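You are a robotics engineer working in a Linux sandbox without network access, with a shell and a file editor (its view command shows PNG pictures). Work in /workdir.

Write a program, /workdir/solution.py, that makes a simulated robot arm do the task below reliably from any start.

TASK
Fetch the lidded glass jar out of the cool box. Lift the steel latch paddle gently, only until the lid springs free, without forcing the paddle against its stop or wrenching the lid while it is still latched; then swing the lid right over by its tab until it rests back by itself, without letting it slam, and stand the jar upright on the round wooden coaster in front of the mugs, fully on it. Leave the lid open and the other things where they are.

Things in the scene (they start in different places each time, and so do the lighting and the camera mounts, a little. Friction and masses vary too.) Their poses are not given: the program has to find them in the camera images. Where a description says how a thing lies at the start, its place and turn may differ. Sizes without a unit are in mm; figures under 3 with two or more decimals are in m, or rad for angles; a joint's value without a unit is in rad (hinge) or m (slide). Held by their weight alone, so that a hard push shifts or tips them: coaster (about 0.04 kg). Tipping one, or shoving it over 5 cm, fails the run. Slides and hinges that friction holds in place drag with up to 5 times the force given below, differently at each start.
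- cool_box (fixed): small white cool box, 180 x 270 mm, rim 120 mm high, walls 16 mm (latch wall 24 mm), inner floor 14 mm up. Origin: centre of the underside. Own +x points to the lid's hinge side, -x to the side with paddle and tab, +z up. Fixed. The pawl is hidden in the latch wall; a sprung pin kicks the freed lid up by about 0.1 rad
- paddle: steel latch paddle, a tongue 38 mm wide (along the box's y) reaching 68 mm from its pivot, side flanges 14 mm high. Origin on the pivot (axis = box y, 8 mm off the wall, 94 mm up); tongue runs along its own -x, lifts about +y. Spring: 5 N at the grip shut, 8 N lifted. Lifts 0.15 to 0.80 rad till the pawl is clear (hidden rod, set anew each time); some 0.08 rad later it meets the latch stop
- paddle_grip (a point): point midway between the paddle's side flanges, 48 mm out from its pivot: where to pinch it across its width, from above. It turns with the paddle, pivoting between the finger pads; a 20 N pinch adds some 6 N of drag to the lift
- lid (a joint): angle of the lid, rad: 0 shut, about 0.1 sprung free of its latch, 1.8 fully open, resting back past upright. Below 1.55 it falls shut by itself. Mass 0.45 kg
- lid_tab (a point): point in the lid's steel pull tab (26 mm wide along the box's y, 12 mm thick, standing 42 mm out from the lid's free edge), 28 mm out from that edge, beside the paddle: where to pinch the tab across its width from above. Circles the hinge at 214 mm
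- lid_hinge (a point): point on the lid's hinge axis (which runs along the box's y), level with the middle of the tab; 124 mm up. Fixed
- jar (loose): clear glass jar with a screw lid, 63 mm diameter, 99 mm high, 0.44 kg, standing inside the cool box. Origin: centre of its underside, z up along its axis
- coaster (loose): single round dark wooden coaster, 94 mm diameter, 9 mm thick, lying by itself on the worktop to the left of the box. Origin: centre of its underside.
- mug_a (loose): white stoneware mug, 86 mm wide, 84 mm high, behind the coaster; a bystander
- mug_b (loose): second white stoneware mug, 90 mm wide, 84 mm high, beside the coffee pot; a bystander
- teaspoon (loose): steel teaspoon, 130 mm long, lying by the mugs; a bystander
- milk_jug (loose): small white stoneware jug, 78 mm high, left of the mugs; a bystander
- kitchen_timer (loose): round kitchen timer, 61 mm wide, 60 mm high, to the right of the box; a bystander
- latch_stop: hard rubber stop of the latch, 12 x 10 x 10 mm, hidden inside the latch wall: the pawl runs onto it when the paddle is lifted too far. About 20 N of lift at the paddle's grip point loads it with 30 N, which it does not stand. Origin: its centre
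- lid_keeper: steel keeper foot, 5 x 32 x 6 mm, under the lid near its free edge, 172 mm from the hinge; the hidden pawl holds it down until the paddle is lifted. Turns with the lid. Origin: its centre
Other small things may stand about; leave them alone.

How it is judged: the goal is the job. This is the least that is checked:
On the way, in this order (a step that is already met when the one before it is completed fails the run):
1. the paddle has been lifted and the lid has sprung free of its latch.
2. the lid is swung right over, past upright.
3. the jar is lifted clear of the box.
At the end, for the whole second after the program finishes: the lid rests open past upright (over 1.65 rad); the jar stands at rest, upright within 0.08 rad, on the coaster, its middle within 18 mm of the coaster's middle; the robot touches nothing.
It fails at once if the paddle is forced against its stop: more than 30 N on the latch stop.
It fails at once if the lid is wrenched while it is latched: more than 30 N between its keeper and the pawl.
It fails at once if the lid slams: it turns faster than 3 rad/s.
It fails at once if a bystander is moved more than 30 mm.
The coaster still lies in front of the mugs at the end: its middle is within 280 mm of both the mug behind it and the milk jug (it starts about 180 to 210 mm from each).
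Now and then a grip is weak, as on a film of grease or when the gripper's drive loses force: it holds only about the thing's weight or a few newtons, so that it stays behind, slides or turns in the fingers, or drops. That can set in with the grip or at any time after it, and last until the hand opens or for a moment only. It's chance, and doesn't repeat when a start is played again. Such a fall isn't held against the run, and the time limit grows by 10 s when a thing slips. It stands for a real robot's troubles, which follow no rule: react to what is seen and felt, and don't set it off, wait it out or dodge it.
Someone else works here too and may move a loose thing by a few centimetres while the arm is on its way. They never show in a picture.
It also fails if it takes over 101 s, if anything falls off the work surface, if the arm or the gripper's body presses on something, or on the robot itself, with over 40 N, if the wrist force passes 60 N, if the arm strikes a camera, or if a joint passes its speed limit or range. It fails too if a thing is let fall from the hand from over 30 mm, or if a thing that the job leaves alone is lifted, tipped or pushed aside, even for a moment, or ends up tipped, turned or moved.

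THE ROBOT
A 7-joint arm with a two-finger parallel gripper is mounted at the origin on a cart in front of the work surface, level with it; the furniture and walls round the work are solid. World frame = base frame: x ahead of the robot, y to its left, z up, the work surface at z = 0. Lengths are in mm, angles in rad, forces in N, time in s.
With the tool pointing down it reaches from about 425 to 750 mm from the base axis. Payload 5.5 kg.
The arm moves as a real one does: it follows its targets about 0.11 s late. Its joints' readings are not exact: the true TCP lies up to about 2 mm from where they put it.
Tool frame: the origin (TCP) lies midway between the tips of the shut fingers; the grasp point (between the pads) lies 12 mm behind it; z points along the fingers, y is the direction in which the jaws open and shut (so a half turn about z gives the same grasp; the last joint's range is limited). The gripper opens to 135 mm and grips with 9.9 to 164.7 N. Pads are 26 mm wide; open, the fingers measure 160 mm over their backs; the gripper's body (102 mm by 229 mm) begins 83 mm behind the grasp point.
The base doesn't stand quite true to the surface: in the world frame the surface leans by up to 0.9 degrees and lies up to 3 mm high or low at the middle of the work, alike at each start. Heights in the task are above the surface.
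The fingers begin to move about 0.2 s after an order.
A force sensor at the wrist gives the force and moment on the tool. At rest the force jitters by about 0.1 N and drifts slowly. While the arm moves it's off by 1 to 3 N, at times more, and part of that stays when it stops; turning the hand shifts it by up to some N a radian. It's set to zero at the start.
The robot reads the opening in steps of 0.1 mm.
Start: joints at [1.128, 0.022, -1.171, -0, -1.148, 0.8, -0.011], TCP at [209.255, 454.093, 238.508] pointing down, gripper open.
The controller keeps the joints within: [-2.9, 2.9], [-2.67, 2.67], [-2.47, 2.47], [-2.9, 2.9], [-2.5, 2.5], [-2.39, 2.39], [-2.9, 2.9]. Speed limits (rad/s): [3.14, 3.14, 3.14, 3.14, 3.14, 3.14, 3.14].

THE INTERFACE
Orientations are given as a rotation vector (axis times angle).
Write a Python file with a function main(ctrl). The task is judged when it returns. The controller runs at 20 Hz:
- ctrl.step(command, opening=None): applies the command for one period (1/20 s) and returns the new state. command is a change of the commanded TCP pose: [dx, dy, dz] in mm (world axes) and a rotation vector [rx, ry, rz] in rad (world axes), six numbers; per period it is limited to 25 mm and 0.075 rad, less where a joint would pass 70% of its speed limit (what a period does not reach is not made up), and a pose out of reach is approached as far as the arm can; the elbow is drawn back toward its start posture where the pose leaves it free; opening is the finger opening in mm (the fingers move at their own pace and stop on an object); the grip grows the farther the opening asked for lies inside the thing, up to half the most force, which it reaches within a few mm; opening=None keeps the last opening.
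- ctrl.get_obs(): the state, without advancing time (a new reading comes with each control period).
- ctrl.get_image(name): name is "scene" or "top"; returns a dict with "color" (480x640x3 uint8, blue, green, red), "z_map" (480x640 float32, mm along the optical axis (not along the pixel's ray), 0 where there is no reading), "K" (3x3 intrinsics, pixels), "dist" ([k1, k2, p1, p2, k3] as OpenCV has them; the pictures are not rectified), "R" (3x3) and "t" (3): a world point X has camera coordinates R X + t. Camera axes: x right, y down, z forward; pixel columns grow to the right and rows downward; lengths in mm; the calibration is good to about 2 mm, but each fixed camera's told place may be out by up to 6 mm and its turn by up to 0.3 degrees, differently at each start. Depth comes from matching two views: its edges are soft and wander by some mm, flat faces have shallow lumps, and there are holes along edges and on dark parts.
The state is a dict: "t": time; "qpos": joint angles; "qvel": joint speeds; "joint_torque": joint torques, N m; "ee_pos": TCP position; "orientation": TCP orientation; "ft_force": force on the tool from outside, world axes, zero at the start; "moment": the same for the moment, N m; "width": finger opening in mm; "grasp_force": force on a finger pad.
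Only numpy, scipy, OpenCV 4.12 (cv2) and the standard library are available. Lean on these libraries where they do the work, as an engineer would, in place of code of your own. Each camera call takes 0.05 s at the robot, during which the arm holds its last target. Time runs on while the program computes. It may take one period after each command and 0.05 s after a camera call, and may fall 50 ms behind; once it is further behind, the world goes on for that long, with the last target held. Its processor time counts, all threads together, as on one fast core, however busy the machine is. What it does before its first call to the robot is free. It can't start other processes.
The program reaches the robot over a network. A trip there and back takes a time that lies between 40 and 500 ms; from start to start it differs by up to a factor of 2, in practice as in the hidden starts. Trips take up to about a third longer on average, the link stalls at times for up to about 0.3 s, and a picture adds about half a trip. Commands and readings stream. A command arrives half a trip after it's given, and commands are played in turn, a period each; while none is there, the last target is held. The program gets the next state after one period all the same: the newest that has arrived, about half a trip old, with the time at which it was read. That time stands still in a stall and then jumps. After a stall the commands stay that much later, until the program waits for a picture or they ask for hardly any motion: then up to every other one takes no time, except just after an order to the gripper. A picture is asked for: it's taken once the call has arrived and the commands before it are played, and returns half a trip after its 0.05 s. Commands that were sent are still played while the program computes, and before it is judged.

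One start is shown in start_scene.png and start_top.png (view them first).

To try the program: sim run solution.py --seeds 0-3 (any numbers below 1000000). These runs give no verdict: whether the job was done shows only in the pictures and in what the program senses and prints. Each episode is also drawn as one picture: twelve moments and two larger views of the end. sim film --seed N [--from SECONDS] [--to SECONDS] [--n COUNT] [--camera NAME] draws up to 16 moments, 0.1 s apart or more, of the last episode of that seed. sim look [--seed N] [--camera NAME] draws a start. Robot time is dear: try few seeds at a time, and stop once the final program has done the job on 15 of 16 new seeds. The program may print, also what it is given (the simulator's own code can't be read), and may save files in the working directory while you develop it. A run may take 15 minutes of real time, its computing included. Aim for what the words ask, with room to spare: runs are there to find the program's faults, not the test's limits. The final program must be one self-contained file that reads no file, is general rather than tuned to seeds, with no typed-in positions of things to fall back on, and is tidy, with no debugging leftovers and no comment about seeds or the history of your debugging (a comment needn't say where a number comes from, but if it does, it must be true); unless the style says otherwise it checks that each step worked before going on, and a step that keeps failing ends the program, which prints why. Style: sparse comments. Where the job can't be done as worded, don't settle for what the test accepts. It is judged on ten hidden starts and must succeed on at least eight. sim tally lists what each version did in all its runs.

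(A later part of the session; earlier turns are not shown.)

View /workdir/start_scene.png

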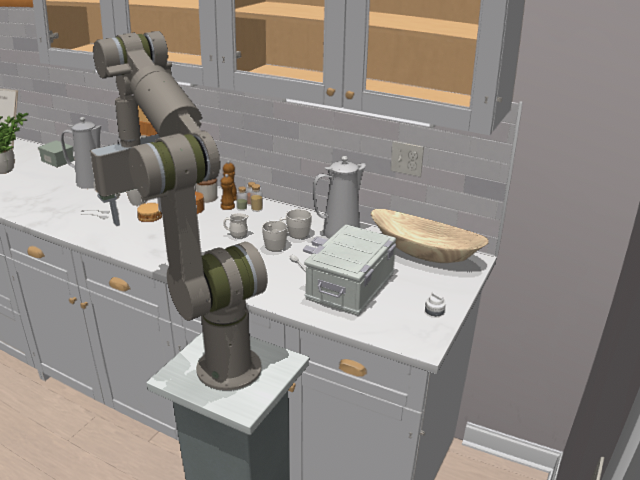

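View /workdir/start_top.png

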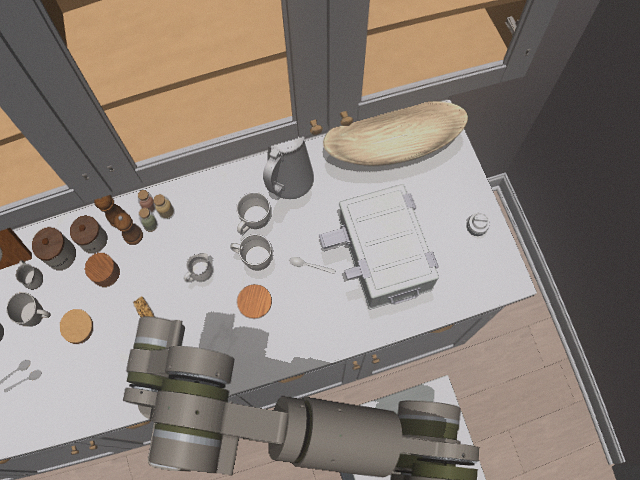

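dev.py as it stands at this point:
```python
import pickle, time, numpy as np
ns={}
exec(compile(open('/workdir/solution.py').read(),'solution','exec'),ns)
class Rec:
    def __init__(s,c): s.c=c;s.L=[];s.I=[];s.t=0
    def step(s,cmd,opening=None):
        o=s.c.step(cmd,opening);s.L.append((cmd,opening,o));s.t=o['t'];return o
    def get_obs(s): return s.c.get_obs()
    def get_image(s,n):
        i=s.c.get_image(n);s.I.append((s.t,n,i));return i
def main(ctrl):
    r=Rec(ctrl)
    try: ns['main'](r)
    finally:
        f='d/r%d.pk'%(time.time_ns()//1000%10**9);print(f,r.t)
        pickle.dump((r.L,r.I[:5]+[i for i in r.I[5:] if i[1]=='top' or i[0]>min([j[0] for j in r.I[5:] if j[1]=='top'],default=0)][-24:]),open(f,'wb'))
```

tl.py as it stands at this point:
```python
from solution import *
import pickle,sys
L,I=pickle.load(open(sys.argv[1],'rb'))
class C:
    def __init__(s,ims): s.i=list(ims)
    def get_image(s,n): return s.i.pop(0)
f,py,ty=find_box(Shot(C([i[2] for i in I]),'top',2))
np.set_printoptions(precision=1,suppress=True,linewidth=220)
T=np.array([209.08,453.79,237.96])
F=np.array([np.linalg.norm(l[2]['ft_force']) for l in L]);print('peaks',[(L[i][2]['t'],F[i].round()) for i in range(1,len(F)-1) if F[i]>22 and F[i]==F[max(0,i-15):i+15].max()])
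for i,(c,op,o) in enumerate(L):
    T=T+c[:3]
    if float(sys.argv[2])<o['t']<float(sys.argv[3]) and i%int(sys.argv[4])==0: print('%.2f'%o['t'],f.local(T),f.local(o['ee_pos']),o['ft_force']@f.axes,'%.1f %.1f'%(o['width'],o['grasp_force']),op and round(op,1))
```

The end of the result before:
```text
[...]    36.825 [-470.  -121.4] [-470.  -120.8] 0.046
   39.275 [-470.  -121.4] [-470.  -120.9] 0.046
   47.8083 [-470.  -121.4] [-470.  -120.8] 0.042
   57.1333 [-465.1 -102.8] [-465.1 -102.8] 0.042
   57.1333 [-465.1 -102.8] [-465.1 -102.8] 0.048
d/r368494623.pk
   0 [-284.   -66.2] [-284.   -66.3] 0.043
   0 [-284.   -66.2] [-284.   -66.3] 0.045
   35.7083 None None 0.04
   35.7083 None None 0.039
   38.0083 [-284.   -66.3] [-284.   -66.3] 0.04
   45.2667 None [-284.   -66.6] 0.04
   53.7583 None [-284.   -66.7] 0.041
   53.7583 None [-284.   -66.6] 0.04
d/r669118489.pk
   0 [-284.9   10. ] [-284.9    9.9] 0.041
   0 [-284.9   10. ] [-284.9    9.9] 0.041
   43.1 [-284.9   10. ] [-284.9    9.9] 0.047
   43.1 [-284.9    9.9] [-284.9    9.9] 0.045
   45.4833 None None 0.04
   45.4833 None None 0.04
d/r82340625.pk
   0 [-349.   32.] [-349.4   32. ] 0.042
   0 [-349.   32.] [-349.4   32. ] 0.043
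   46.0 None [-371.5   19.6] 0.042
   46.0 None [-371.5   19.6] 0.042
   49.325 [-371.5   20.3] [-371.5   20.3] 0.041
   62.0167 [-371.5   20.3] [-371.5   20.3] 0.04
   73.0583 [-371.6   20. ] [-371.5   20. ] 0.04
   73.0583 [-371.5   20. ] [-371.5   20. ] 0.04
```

```bash
cd /workdir; mkdir -p old; mv d/r* old/; sim run dev.py --seeds 6-11
```

```text
seed 6: ran (59.31 s, 0.06 s of it while the program computed)
  peaks (forces smoothed over 0.04 s; joint_speed as a share of its limit): {'wrist_N': 27.88, 'joint_speed': 0.48}
  printed:
    DBG lid 0.060 1
    DBG lid 0.083 3
     23.2 s  paddle lifted 0.36 rad, lid sprung
    DBG loads [ 4  4 16 16 15 15 14 15] 28.5915470123291
    DBG lid 0.086 3
    DBG offset [-6.09703585e-03  3.34916624e+00 -1.01476117e+01] -2.1563893546488515 18.57237696647644 29.125
     35.0 s  lid swung to 1.80 rad
    DBG coaster [-362.21512698   28.        ]
    DBG jar [20.65618896  8.65883541] [22.87827492 16.49353218] [22.36093521 18.97821045]
    DBG grasp 60.006 69.01837450437597 [-0.3235408  -2.27352388 -1.58138776] 44.825
    DBG sag 342 -2.6171159817275793
    DBG coaster [-362.21512698   28.        ]
    DBG down 0.604675008903925 [ 0.30474243 -5.71579505 13.38179331] 59.869 82.35739587198623 54.875
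     54.9 s  jar set down
    DBG coaster [-362.21512698   27.92257314]
     57.6 s  the jar stands 4 mm from the coaster's middle
    DBG [ 3.47501468 -2.004036  ]
    d/r796569211.pk 57.625
seed 7: ran (57.22 s)
  peaks (forces smoothed over 0.04 s; joint_speed as a share of its limit): {'wrist_N': 33.61, 'joint_speed': 0.44}
  printed:
    DBG lid 0.080 1
     20.7 s  paddle lifted 0.45 rad, lid sprung
    DBG loads [ 7  9 13 14 13 12 14 14 13 13] 22.47379034757614
    DBG lid 0.077 3
    DBG offset [-1.28846643 -3.46496243  0.7213865 ] -0.2070155720443836 23.948241770267487 27.4333
     32.6 s  lid swung to 1.77 rad
    DBG coaster [-292.22592916  -62.86086282]
    DBG jar [ 0.96987474 28.7023983 ] None None
    DBG grasp 60.142999999999994 82.35205731616588 [-0.3171419  -1.17622422  0.01792413] 42.3083
    DBG sag 396 -5.022204895652862
    DBG coaster [-292.28517141  -62.86086282]
    DBG down -0.40526315640912003 [ 0.89699984 -3.28178911 11.4191437 ] 60.142999999999994 82.35485192824854 52.65
     52.6 s  jar set down
    DBG coaster [-292.28517141  -62.86086282]
     55.5 s  the jar stands 4 mm from the coaster's middle
    DBG [ 3.31257619 -1.78137198]
    d/r794068056.pk 55.4583
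seed 8: ran (62.62 s, 0.07 s of it while the program computed)
  peaks (forces smoothed over 0.04 s; joint_speed as a share of its limit): {'wrist_N': 22.37, 'joint_speed': 0.46}; upsets: ['coaster was moved 16 mm at 51.4 s']
  printed:
    DBG lid 0.053 1
    DBG lid 0.063 3
     25.9 s  paddle lifted 0.45 rad, lid sprung
    DBG loads [10 13 14 14 15 15 16 17 15 16] 23.67956578731537
    DBG lid 0.067 3
    DBG offset [  0.82813991   4.17653877 -11.56734936] -5.714258582429345 30.11556476354599 32.3083
     38.3 s  lid swung to 1.81 rad
    DBG coaster [-304.12692838  -84.62724808]
    DBG jar [ 23.7232914  -12.97534084] [ 15.87306118 -10.95377254] [ 15.64275932 -12.59141159]
    DBG grasp 60.828 72.30162042018492 [-0.00584381  1.59399847  0.06171133] 48.075
    DBG sag 374 -5.420912142535258
    DBG coaster [-318.12692838  -76.62724808]
    DBG down -0.8083667408613877 [ 2.33712032  0.29896548 11.62086488] 60.690999999999995 82.35084674146492 58.175
     58.2 s  jar set down
    DBG coaster [-318.12692838  -76.62724808]
     60.9 s  the jar stands 2 mm from the coaster's middle
    DBG [-1.82006259 -0.91433213]
    d/r815473912.pk 60.875
seed 9: ran (53.0 s, 0.06 s of it while the program computed)
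  peaks (forces smoothed over 0.04 s; joint_speed as a share of its limit): {'wrist_N': 23.25, 'joint_speed': 0.49}; upsets: ['coaster was moved 22 mm at 42.2 s']
  printed:
    DBG lid 0.072 1
     18.1 s  paddle lifted 0.32 rad, lid sprung
    DBG loads [14 14 15 15 15 15 15] 21.146601140499115
    DBG lid 0.072 3
    DBG offset [ 1.23743968 -4.33352753 -2.38031506] -4.386755145552655 19.27894502878189 23.85
     29.4 s  lid swung to 1.79 rad
    DBG coaster [-374.59914055  -80.97587829]
    DBG jar [17.00535202 30.81514168] [12.20374012 44.00931168] [15.2040596  42.73748016]
    DBG grasp 60.006 80.0379981183729 [-2.02056846 -0.66781486  0.53742763] 38.8333
    DBG sag 383 1.524084792038991
    DBG coaster [-365.92435614 -100.97587829]
    DBG down 0.44509806073723723 [-0.40959407 -2.76793652 13.36879079] 59.869 82.36243497901569 48.5333
     48.5 s  jar set down
    DBG coaster [-365.92435614 -100.97587829]
     51.3 s  the jar stands 2 mm from the coaster's middle
    DBG [-1.0227569  -1.57741304]
    d/r790842315.pk 51.3333
seed 10: ran (70.4 s, 0.07 s of it while the program computed)
  peaks (forces smoothed over 0.04 s; joint_speed as a share of its limit): {'wrist_N': 33.86, 'joint_speed': 0.46}
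  printed:
    DBG lid 0.073 1
     22.8 s  paddle lifted 0.68 rad, lid sprung
    DBG loads [15 15 14 16 16 15 16 16 15 16 16 17 17 16 17] 21.996581554412842
    DBG lid 0.071 3
    DBG offset [ 3.49280156  2.96718363 -0.63110385] 0.6693346591661182 23.64519327878952 29.575
     34.6 s  lid swung to 1.77 rad
    DBG coaster [-366.   14.]
    DBG jar [ 12.87489414 -31.27555275] [  5.82656527 -14.99822044] [  7.01859188 -17.1576004 ]
    DBG grasp 60.006 82.3561523610988 [ 1.25509128 -0.61351291 -0.78375067] 44.6667
     45.2 s  the jar slips; standing it back
    DBG jar [ 13.69246769 -31.53010368] [  5.469944   -18.19120598] [  8.91698647 -17.84299278]
    DBG grasp 60.006 82.3573805871547 [ 1.13807608 -1.2590156   1.4623998 ] 55.0833
    DBG sag 430 -1.797864763494431
    DBG coaster [-366.   14.]
    DBG down -2.565362986024681 [ 2.05686725 -2.60492387 11.95221356] 60.006 82.3503821070608 65.8167
     65.8 s  jar set down
    DBG coaster [-366.           13.67833355]
     68.6 s  the jar stands 1 mm from the coaster's middle
    DBG [-0.55825806 -1.08994034]
    d/r924505512.pk 68.6167
seed 11: ran (61.22 s)
  peaks (forces smoothed over 0.04 s; joint_speed as a share of its limit): {'wrist_N': 50.82, 'joint_speed': 0.41}
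  printed:
    DBG lid 0.046 1
    DBG lid 0.049 3
     23.2 s  paddle lifted 0.77 rad, lid sprung
    DBG loads [ 7 12 13 14 14 14 15 15 15 15 14 14 14 14 14 14 14] 19.6714049577713
    DBG lid 0.057 3
    DBG offset [-5.02964588  8.5158653   2.17353004] -4.758047051812774 33.00762802362442 29.55
     34.6 s  lid swung to 1.77 rad
    DBG coaster [-448.25489591 -145.10132491]
    DBG jar [-0.59515178 32.41265488] None None
    DBG grasp 60.690999999999995 82.36387787153944 [ 0.0581821  -0.56944628  0.35068356] 44.4833
    DBG sag 276 -11.396311755750787
    DBG coaster [-448.89139727 -145.10132491]
    DBG down 0.22478568009542244 [ 2.13244571 -1.48439536 12.67337811] 60.690999999999995 82.35031004820485 56.2417
     56.2 s  jar set down
    DBG coaster [-448.89139727 -145.10132491]
     59.4 s  the jar stands 5 mm from the coaster's middle
    DBG [ 4.15528277 -3.23935807]
    d/r918435503.pk 59.3917
seed 6 drawn, picture: /workdir/pics/film_20_6.png
seed 7 drawn, picture: /workdir/pics/film_20_7.png
seed 8 drawn, picture: /workdir/pics/film_20_8.png
seed 9 drawn, picture: /workdir/pics/film_20_9.png
seed 10 drawn, picture: /workdir/pics/film_20_10.png
seed 11 drawn, picture: /workdir/pics/film_20_11.png
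6 run
```

```bash
cd /workdir; python3 tl.py d/r924505512.pk 44.2 47 1; python3 tl.py d/r918435503.pk 26 35 3; for f in d/r*; do python3 tl.py $f 0 0 1; done; python3 tl.py d/r796569211.pk 2 21 8
```

View /workdir/pics/film_20_11.png

```text
peaks [(6.2083, np.float64(34.0)), (31.2167, np.float64(27.0)), (32.5667, np.float64(23.0))]
44.22 [ 16.4 -28.3  72.4] [ 16.2 -27.7  72.4] [1.4 0.2 0.2] 72.2 0.0 62.0
44.27 [ 16.4 -28.3  72.4] [ 16.2 -27.7  72.4] [ 1.4 -0.  -0. ] 70.7 0.0 60.5
44.32 [ 16.4 -28.3  72.4] [ 16.2 -27.7  72.4] [ 1.3  0.1 -0.1] 69.2 0.0 59.0
44.36 [ 16.4 -28.3  72.4] [ 16.2 -27.6  72.4] [ 1.4  0.2 -0.1] 67.8 0.0 57.5
44.42 [ 16.4 -28.3  72.4] [ 16.2 -27.6  72.4] [ 2.   0.1 -0.1] 66.2 0.0 42.0
44.47 [ 16.4 -28.3  72.4] [ 15.8 -27.5  72.4] [ 1.7 -0.  -0.1] 64.7 0.0 42.0
44.52 [ 16.4 -28.3  72.4] [ 15.5 -27.4  72.4] [ 1.4 -0.1 -0.2] 63.2 0.0 42.0
44.57 [ 16.4 -28.3  72.4] [ 15.5 -27.3  72.4] [ 1.7  1.3 -0.3] 61.6 0.3 42.0
44.61 [ 16.4 -28.3  72.4] [ 15.5 -27.3  72.4] [ 1.5 -0.5 -0.9] 60.6 25.9 42.0
44.67 [ 16.4 -28.3  72.4] [ 15.5 -27.3  72.4] [ 1.3 -0.6 -0.8] 60.0 82.4 42.0
44.71 [ 16.4 -28.3  73.2] [ 15.5 -27.3  72.4] [ 1.2 -0.6 -0.6] 60.0 82.3 None
44.77 [ 16.4 -28.3  75.5] [ 15.5 -27.2  72.4] [ 1.8  0.4 -0.9] 60.0 61.6 None
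44.81 [ 16.4 -28.3  79.1] [ 15.5 -27.2  72.4] [1.3 0.1 0.3] 60.4 25.3 None
44.87 [ 16.4 -28.3  84. ] [ 15.5 -27.2  72.4] [ 1.4 -0.1 -0.1] 60.4 21.2 None
44.92 [ 16.4 -28.3  90. ] [ 15.4 -27.9  72.4] [1.7 1.2 0. ] 60.4 20.9 None
44.97 [ 16.4 -28.3  96.9] [ 15.2 -29.4  72.4] [ 1.4  0.5 -2.6] 60.4 20.9 None
45.02 [ 16.4 -28.3 104.6] [ 15.1 -30.3  74.1] [ 1.1 -1.4 -4.4] 60.4 20.9 None
45.07 [ 16.4 -28.3 113.1] [ 15.2 -29.9  78.7] [ 1.3 -0.4 -3.6] 60.3 20.9 None
45.12 [ 16.4 -28.3 122. ] [ 15.2 -29.5  85.1] [ 0.6 -1.   4.2] 59.0 20.4 None
45.17 [ 16.4 -28.3 131.4] [ 15.3 -29.1  92.9] [ 1.4 -0.2 -1.3] 56.6 20.7 None
45.21 [ 16.4 -28.3 130. ] [ 15.3 -28.8  99.7] [ 1.2 -1.5 -2.7] 56.6 20.8 None
45.27 [ 16.4 -28.3 126.5] [ 15.4 -28.4 109.7] [ 1.9 -1.1 -2.5] 56.3 20.9 None
45.32 [ 16.4 -28.3 121.9] [ 15.4 -28.2 118.8] [0.9 0.2 0.6] 50.1 0.0 None
45.36 [ 16.4 -28.3 117.3] [ 15.5 -27.8 125.3] [ 1.3 -0.8  4.3] 45.3 0.0 None
45.42 [ 16.4 -28.3 113.8] [ 15.5 -27.2 128.7] [1.4 0.9 2.7] 43.0 0.0 None
45.46 [ 16.4 -28.3 113.8] [ 15.5 -27.3 128.7] [1.3 0.3 0.1] 42.5 0.0 95
45.52 [ 16.4 -28.3 113.8] [ 15.3 -28.8 126.9] [ 1.  -1.   1.5] 42.1 0.0 95
45.57 [ 16.4 -28.3 113.8] [ 15.1 -30.2 123.2] [0.7 0.4 0.1] 42.1 0.0 95
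45.62 [ 16.4 -28.3 113.8] [ 15.1 -30.6 119.8] [ 0.8 -0.7 -1.2] 42.1 0.0 95
45.67 [ 16.4 -28.3 113.8] [ 15.1 -30.1 118.1] [ 1.  -0.4 -0.4] 42.1 0.0 95
45.71 [ 16.4 -28.3 113.8] [ 15.2 -29.5 117.4] [ 1.1 -0.3 -0.7] 42.1 0.0 95
45.76 [ 16.4 -28.3 113.8] [ 15.3 -29.  116.9] [ 1.  -0.1 -0.4] 43.4 0.0 95
45.81 [ 16.4 -28.3 113.8] [ 15.3 -28.7 116.6] [ 0.9 -0.3 -0.1] 50.1 0.0 95
45.87 [ 16.4 -28.3 113.8] [ 15.4 -28.4 116.4] [ 1.1 -0.3 -0.1] 60.7 0.0 95
45.92 [ 16.4 -28.3 113.8] [ 15.4 -28.3 116.2] [ 0.9 -0.  -0.2] 70.4 0.0 95
45.96 [ 16.4 -28.3 113.8] [ 15.4 -28.2 116.1] [ 1.  -0.3 -0.1] 78.8 0.0 95
46.01 [ 16.4 -28.3 113.8] [ 15.4 -28.  116. ] [ 1.  -0.5 -0.1] 88.2 0.0 95
46.07 [ 16.4 -28.3 113.8] [ 15.4 -27.9 115.9] [ 1.  -0.5 -0.2] 93.0 0.0 95
46.12 [ 16.4 -28.3 115.2] [ 15.4 -27.9 115.8] [ 1.1 -0.2 -0.2] 94.3 0.0 None
46.17 [ 16.4 -28.3 119. ] [ 15.4 -27.9 115.6] [ 1.1 -0.7 -0.4] 94.8 0.0 None
46.22 [ 16.4 -28.3 124.7] [ 15.4 -27.9 115.3] [ 1.2 -0.2 -0.2] 94.9 0.0 None
46.27 [ 16.4 -28.3 131.6] [ 15.4 -28.  115.1] [ 1.3 -0.3  0.1] 94.9 0.0 None
46.32 [ 16.4 -28.3 139.1] [ 15.4 -28.  115. ] [ 1.5 -0.2  0.1] 94.9 0.0 None
46.37 [ 16.4 -28.3 146.6] [ 15.6 -26.9 116.3] [ 1.  -0.5 -2. ] 94.9 0.0 None
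46.42 [ 16.4 -28.3 153.4] [ 15.8 -25.1 120.7] [ 1.   1.2 -1.4] 94.9 0.0 None
46.47 [ 16.4 -28.3 159.1] [ 15.8 -25.3 127.1] [ 0.9  0.8 -1. ] 94.9 0.0 None
46.52 [ 16.4 -28.3 163. ] [ 15.7 -26.3 134.3] [ 0.9 -0.1  0.2] 94.9 0.0 None
46.57 [ 16.4 -28.3 164.4] [ 15.6 -26.9 141.9] [ 1.3 -0.7 -0.1] 94.9 0.0 None
46.62 [ 14.9 -28.5 164.7] [ 15.5 -27.1 149.1] [1.  0.3 0.6] 94.9 0.0 None
46.67 [ 10.8 -29.  165.8] [ 15.5 -27.2 155.3] [1.  0.2 0.9] 94.9 0.0 None
46.72 [  4.1 -29.9 167.5] [ 15.8 -27.3 159.8] [1.5 0.5 1.3] 94.9 0.0 None
46.77 [ -4.8 -31.  169.8] [ 16.2 -27.5 162.3] [1.1 0.5 1.1] 94.9 0.0 None
46.82 [-15.7 -32.4 172.6] [ 15.6 -28.  163.2] [3.2 0.6 0.5] 94.9 0.0 None
46.87 [-28.5 -34.  175.9] [ 12.5 -28.9 163.9] [ 3.4 -0.2 -0.5] 94.9 0.0 None
46.92 [-42.8 -35.8 179.6] [  6.5 -29.9 165.5] [ 3.   0.2 -0.1] 94.9 0.0 None
46.97 [-58.5 -37.8 183.7] [ -1.7 -31.  167.8] [ 2.7  0.9 -1. ] 94.9 0.0 None
peaks [(6.0417, np.float64(31.0)), (25.6, np.float64(52.0)), (30.15, np.float64(24.0)), (31.95, np.float64(40.0))]
26.15 [-123.6  -42.4  158.3] [-138.9  -11.8  160.5] [-0.4  0.5  0.7] 44.0 0.0 44.0
26.30 [-122.7  -44.6  154.2] [-129.1  -36.2  160.7] [ 1.1 -0.7  0.4] 44.0 0.0 44.0
26.45 [-122.7  -44.6  137.1] [-124.7  -45.2  159.7] [ 0.4 -0.4  1.5] 44.0 0.0 44.0
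26.60 [-122.7  -44.6  126.3] [-123.6  -47.3  147.4] [ 0.2 -0.2  0.9] 44.0 0.0 44.0
26.75 [-122.7  -44.6  126.3] [-123.1  -46.3  131.6] [-0.6  0.7 -0.6] 44.0 0.0 None
26.90 [-122.7  -44.6  126.3] [-123.   -45.4  127.4] [0.2 0.3 0.2] 44.0 0.0 None
27.05 [-122.7  -44.6  126.3] [-123.   -44.7  127.4] [0.3 0.3 0.3] 44.0 0.0 None
27.20 [-122.7  -44.6  126.3] [-123.1  -44.5  127.3] [0.2 0.4 0.2] 44.0 0.0 43.3
27.34 [-122.7  -44.6  126.3] [-123.1  -44.3  127.2] [-0.   0.4  0.2] 44.0 0.0 41.2
27.50 [-122.7  -44.6  126.3] [-123.2  -44.1  127.1] [0.2 0.7 0.3] 43.8 0.0 39.1
27.65 [-122.7  -44.6  126.3] [-123.2  -44.   127.1] [0.3 0.4 0.1] 41.9 0.0 37.6
27.80 [-122.7  -44.6  126.3] [-123.2  -43.9  127. ] [0.2 0.4 0.1] 39.9 0.0 35.7
27.95 [-122.7  -44.6  126.3] [-123.3  -43.8  126.9] [0.2 0.3 0. ] 38.2 0.0 33.8
28.10 [-122.7  -44.6  126.3] [-123.3  -43.9  126.8] [-0.9 -4.4  1.7] 36.4 2.1 32.1
28.25 [-122.7  -49.   126.3] [-123.4  -44.7  126.3] [ -1.1 -12.2   1.3] 34.5 6.2 36.9
28.40 [-122.7  -49.8  126.3] [-123.1  -46.1  125.2] [ 0.  -0.1  0.2] 32.7 0.0 None
28.55 [-122.7  -49.8  126.3] [-122.6  -47.7  126. ] [-0.2 -0.1  0.5] 36.4 0.0 None
28.70 [-122.7  -49.9  126.3] [-122.2  -49.1  126.4] [-0.2 -0.   0.1] 37.0 0.0 25.5
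28.85 [-122.7  -49.9  126.3] [-122.4  -49.6  126.7] [0.2 0.1 0.2] 37.0 0.0 25.5
29.00 [-122.7  -49.9  126.3] [-123.   -50.   126.8] [0.5 0.1 0.6] 30.4 0.0 25.5
29.15 [-122.7  -49.8  126.3] [-123.2  -49.2  126.9] [ 6.9  6.4 -0.2] 25.9 15.7 25.0
29.30 [-122.7  -49.6  126.3] [-123.2  -49.2  127. ] [ 7.   6.2 -0.4] 25.9 17.2 25.0
29.45 [-122.7  -49.5  126.3] [-123.2  -49.2  127. ] [ 7.1  6.2 -0.3] 25.8 27.1 25.0
29.60 [-122.6  -49.3  126.6] [-123.2  -49.2  127. ] [ 7.3  6.  -0.1] 25.8 33.0 None
29.75 [-122.3  -49.2  129.5] [-123.2  -49.2  127. ] [ 7.2  6.3 -0.3] 25.8 33.0 None
29.89 [-121.6  -49.1  135.2] [-123.2  -49.2  127. ] [7.2 6.  0. ] 25.8 33.0 None
30.05 [-120.4  -49.   143.8] [-123.2  -49.2  128.1] [11.3  3.8 -1.7] 25.8 33.0 None
30.20 [-118.1  -48.8  155.1] [-122.7  -49.2  134.2] [19.7  6.9 -6.6] 25.8 33.0 None
30.35 [-114.5  -48.7  168.7] [-121.5  -49.2  143.9] [16.5  5.8 -7. ] 25.8 33.0 None
30.50 [-110.   -48.6  182.3] [-119.2  -49.2  156.4] [ 6.3  2.4 -6.5] 25.8 33.0 None
30.65 [-104.8  -48.5  195.6] [-115.4  -49.2  170.6] [-0.9  0.8 -4.3] 25.8 32.8 None
30.80 [-98.9 -48.5 208.7] [-109.9  -49.2  186.7] [-4.2 -1.9 -2.9] 25.8 32.6 None
30.95 [-92.2 -48.6 221.3] [-103.7  -49.2  201. ] [-3.9 -2.7 -2.6] 25.8 32.3 None
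31.09 [-84.6 -48.7 233.4] [-97.3 -49.2 213.3] [-2.  -2.4 -4.2] 25.8 32.2 None
31.25 [-76.1 -48.7 245. ] [-89.  -49.2 226.9] [ 4.3 -2.  -7.1] 25.8 32.0 None
31.40 [-66.7 -48.8 255.8] [-80.4 -49.2 239. ] [  9.4  -0.3 -11.9] 25.8 31.9 None
31.55 [-56.5 -48.8 265.8] [-71.2 -49.1 250.4] [ 12.9   0.6 -16.7] 25.8 31.8 None
31.70 [-45.6 -48.8 275. ] [-61.1 -49.1 261.2] [ 17.    2.7 -22.1] 25.8 31.8 None
31.85 [-34.  -48.7 283.3] [-50.3 -49.1 271.3] [ 20.2   3.7 -28.1] 25.8 31.8 None
32.00 [-21.9 -48.6 290.7] [-38.9 -49.  280.6] [ 19.1   4.9 -31.4] 25.8 31.9 None
32.15 [ -9.4 -48.5 297.2] [-27.2 -49.  288.7] [ 14.9   3.2 -28.3] 25.8 32.0 None
32.30 [  3.5 -48.5 302.9] [-15.  -49.  295.9] [ 11.3   1.6 -26.9] 25.8 32.3 None
32.45 [ 16.7 -48.4 307.8] [ -2.4 -49.  302.3] [  8.2   1.5 -25.1] 25.8 32.4 None
32.60 [ 30.1 -48.4 311.7] [ 10.6 -49.  307.8] [  5.6   2.5 -23.8] 25.8 32.6 None
32.75 [ 43.7 -48.3 314.8] [ 23.9 -49.  312.3] [  3.8   4.3 -22.9] 25.8 32.6 None
32.90 [ 57.4 -48.2 317. ] [ 37.4 -49.1 315.9] [  2.    8.  -22.5] 25.8 32.6 None
33.05 [ 71.2 -48.  318.3] [ 51.1 -49.1 318.6] [  1.3   9.2 -22.6] 25.8 32.7 None
33.19 [ 85.  -47.8 318.6] [ 64.1 -49.1 320.3] [ -1.2   9.5 -22.7] 25.8 32.8 None
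33.35 [ 98.  -47.6 318.1] [ 77.8 -49.1 321.2] [ -2.2   8.9 -22.2] 25.8 32.8 None
33.50 [107.6 -47.4 317. ] [ 91.2 -49.  321.1] [ -3.4   8.8 -21.6] 25.8 32.8 None
33.65 [114.5 -47.2 315.8] [102.3 -49.  320.4] [ -3.5   8.2 -19.5] 25.8 32.9 None
33.80 [119.5 -47.  314.6] [110.5 -49.  319.4] [ -3.9   8.1 -17.7] 25.8 32.9 None
33.95 [123.1 -46.8 313.7] [116.4 -49.  318.5] [ -4.3   8.4 -14.8] 25.8 32.9 None
34.10 [125.7 -46.6 312.9] [120.6 -49.  317.7] [ -3.6   8.6 -12.7] 25.8 32.8 None
34.24 [127.6 -46.4 312.2] [123.5 -49.  317.1] [ -3.9   8.5 -10.9] 25.8 32.8 None
34.40 [129.  -46.2 311.7] [125.9 -49.  316.6] [-3.8  8.3 -8.9] 25.8 32.8 None
34.55 [130.1 -46.  311.3] [127.5 -49.  316.2] [-3.5  8.2 -7. ] 25.8 32.8 None
34.70 [130.9 -45.9 311. ] [128.2 -49.  316.1] [-8.6  5.2 -1.5] 25.8 33.0 46.0
34.85 [130.9 -45.9 311. ] [128.3 -49.  316. ] [-14.7   1.9   4.6] 25.8 33.0 46.0
34.99 [130.9 -45.9 311. ] [128.3 -49.  316. ] [-13.    0.9   1.5] 26.0 4.8 46.0
peaks [(6.1417, np.float64(23.0))]
peaks [(5.75, np.float64(27.0)), (29.4833, np.float64(33.0)), (30.5833, np.float64(25.0))]
peaks [(13.5667, np.float64(24.0)), (19.025, np.float64(31.0)), (21.175, np.float64(23.0))]
peaks [(32.9167, np.float64(25.0))]
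peaks [(6.0417, np.float64(31.0)), (25.6, np.float64(52.0)), (30.15, np.float64(24.0)), (31.95, np.float64(40.0))]
peaks [(6.2083, np.float64(34.0)), (31.2167, np.float64(27.0)), (32.5667, np.float64(23.0))]
peaks [(13.5667, np.float64(24.0)), (19.025, np.float64(31.0)), (21.175, np.float64(23.0))]
2.07 [-351.5 -154.   219.7] [-429.6 -192.5  227. ] [-0.  -1.6 -0.5] 29.5 0.0 0
2.48 [-188.8  -69.8  208.5] [-260.2 -106.9  216.4] [ 0.4 -2.3  1.1] 0.4 0.0 0
2.88 [-79.6 -13.2 201. ] [-122.8  -33.2  205. ] [ 0.5 -2.  -0.3] 0.4 0.0 0
3.27 [-65.   -5.7 179.1] [-67.9  -5.5 200.1] [ 0.1 -2.1 -0.6] 0.4 0.0 0
3.67 [-65.   -5.7 153. ] [-66.1  -6.1 155.9] [-0.2 -3.2 -1.6] 0.4 0.0 None
4.08 [-65.   -5.7 152.2] [-65.   -5.9 152.5] [-0.6 -2.6 -0.1] 0.4 0.0 None
4.47 [-65.   -5.7 149.4] [-65.   -5.6 150.9] [-0.1 -2.3 -0.3] 0.4 0.0 None
4.87 [-65.   -5.7 147.2] [-64.9  -5.5 148.8] [-0.3 -2.6 -0. ] 0.4 0.0 None
5.27 [-65.   -5.7 145.1] [-64.9  -5.5 146.7] [ 0.  -2.9 -0.1] 0.4 0.0 None
5.67 [-65.   -5.7 142.9] [-64.9  -5.5 144.6] [-0.2 -2.5  0.3] 0.4 0.0 None
6.07 [-65.   -5.7 140.8] [-64.9  -5.5 142.4] [-0.5 -2.6  0. ] 0.4 0.0 None
6.47 [-65.   -5.7 138.7] [-64.9  -5.5 140.2] [-0.5 -2.5 -0.1] 0.4 0.0 None
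6.88 [-65.   -5.7 136.6] [-64.9  -5.5 138.1] [-0.5 -2.2 -0.1] 0.4 0.0 None
7.28 [-65.   -5.7 134.5] [-64.9  -5.5 136.1] [-0.4 -2.4  0.2] 0.4 0.0 None
7.67 [-65.   -5.7 132.5] [-64.9  -5.5 134.1] [-0.3 -2.1  0.1] 0.4 0.0 None
8.07 [-65.   -5.7 130.6] [-65.7  -5.4 132.2] [-0.4 -2.6 -0. ] 0.4 0.0 None
8.47 [-65.   -5.7 128.7] [-65.7  -5.4 130.4] [-0.5 -2.7 -0.1] 0.4 0.0 None
8.87 [-65.   -5.7 138.2] [-65.7  -5.3 129.6] [-2.9 -4.2 10.1] 0.4 4.9 None
9.28 [-114.3   -5.7  137.9] [-85.2  -3.8 137.8] [ 0.3 -2.3  0.1] 0.4 0.0 None
9.68 [-121.    -5.7  115.3] [-122.    -7.6  134.6] [-0.7 -3.9  1.1] 0.4 0.0 None
10.07 [-121.    -5.7  113.8] [-122.3   -6.1  115.8] [-1.  -2.6  0.2] 0.4 0.0 None
10.47 [-120.2   -5.7  113.8] [-121.2   -5.2  115.7] [-0.4 -2.4  0.1] 0.4 0.0 None
10.88 [-118.6   -5.7  113.8] [-121.2   -5.6  114.5] [-0.3 -2.8  0.4] 0.4 0.0 None
11.28 [-116.8   -5.7  113.8] [-118.7   -5.1  114.5] [-0.2 -2.6  0.3] 0.4 0.0 None
11.68 [-113.6   -5.7  113.8] [-115.3   -5.2  114.5] [ 0.  -2.2  0.1] 0.4 0.0 None
12.07 [-110.4   -5.7  113.8] [-112.1   -5.3  114.4] [-0.3 -2.7  0.1] 0.4 0.0 None
12.47 [-108.    -5.7  113.8] [-109.4   -4.9  114.5] [-0.4 -2.6  0.5] 0.4 0.0 None
12.88 [-105.    -5.7  113.8] [-107.    -5.2  114. ] [-0.5 -2.5 -0.2] 0.4 0.0 None
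13.27 [-102.    -5.7  113.8] [-104.1   -5.3  113.9] [-4.1 -2.1  0.2] 0.4 1.8 None
13.67 [-134.4   -5.7  113.8] [-104.4   -5.3  113.9] [ 1.6 -1.8 -0. ] 0.4 0.0 None
14.07 [-151.    13.1  112. ] [-148.4   -5.   114.4] [-1.7 -2.6  0.1] 0.4 0.0 70.0
14.47 [-151.    56.8  107.8] [-153.3   35.5  107.7] [-0.1 -1.5  0.1] 42.2 0.0 70.0
14.88 [-149.7   56.8   98. ] [-153.    55.4  107.3] [-0.6 -4.7  0.5] 70.0 0.0 None
15.27 [-146.    56.8   69.8] [-147.2   57.    82.3] [-1.  -5.   0.1] 70.0 0.0 None
15.68 [-146.    56.8   69.8] [-145.8   57.    70.6] [-0.3 -5.1  1.3] 70.0 0.0 None
16.07 [-146.    56.8   69.8] [-145.8   57.2   70.5] [-0.5 -5.2  0.9] 70.0 0.0 65.8
16.47 [-146.    56.8   69.8] [-145.8   57.3   70.5] [-0.4 -4.8  0.2] 64.9 0.0 60.6
16.88 [-146.    56.8   69.8] [-145.8   57.4   70.5] [-0.6 -4.9 -0.1] 59.7 0.0 55.4
17.27 [-146.    56.8   69.8] [-145.8   57.4   70.5] [-0.5 -4.6 -0.2] 54.4 0.0 51.6
17.68 [-146.    56.8   69.8] [-145.8   57.2   69.9] [-0.5 -5.2  0.9] 52.1 0.0 47.3
18.07 [-146.    63.2   69.8] [-146.6   56.6   69.7] [-0.5 -2.7 -0.2] 47.5 0.0 None
18.47 [-146.    63.2   69.8] [-146.8   63.3   69.2] [-0.7 -4.  -0.2] 51.4 0.0 None
18.88 [-146.    63.2   69.8] [-146.8   63.3   70.3] [-0.4 -4.6 -0.5] 51.4 0.0 37.5
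19.27 [-146.    62.1   69.8] [-146.9   57.5   70.1] [ -8.  -29.1  -1.6] 37.9 20.7 37.3
19.68 [-146.7   61.2   72. ] [-146.9   57.4   70.1] [ -8.  -22.7  -2.1] 37.9 28.2 None
20.07 [-147.4   61.2   75.1] [-146.9   57.3   70.1] [ -8.1 -17.   -2.6] 37.9 28.0 None
20.82 [-147.9   61.2   78.9] [-146.9   57.3   71.2] [ -8.2 -14.4 -13.9] 37.9 28.1 None
```

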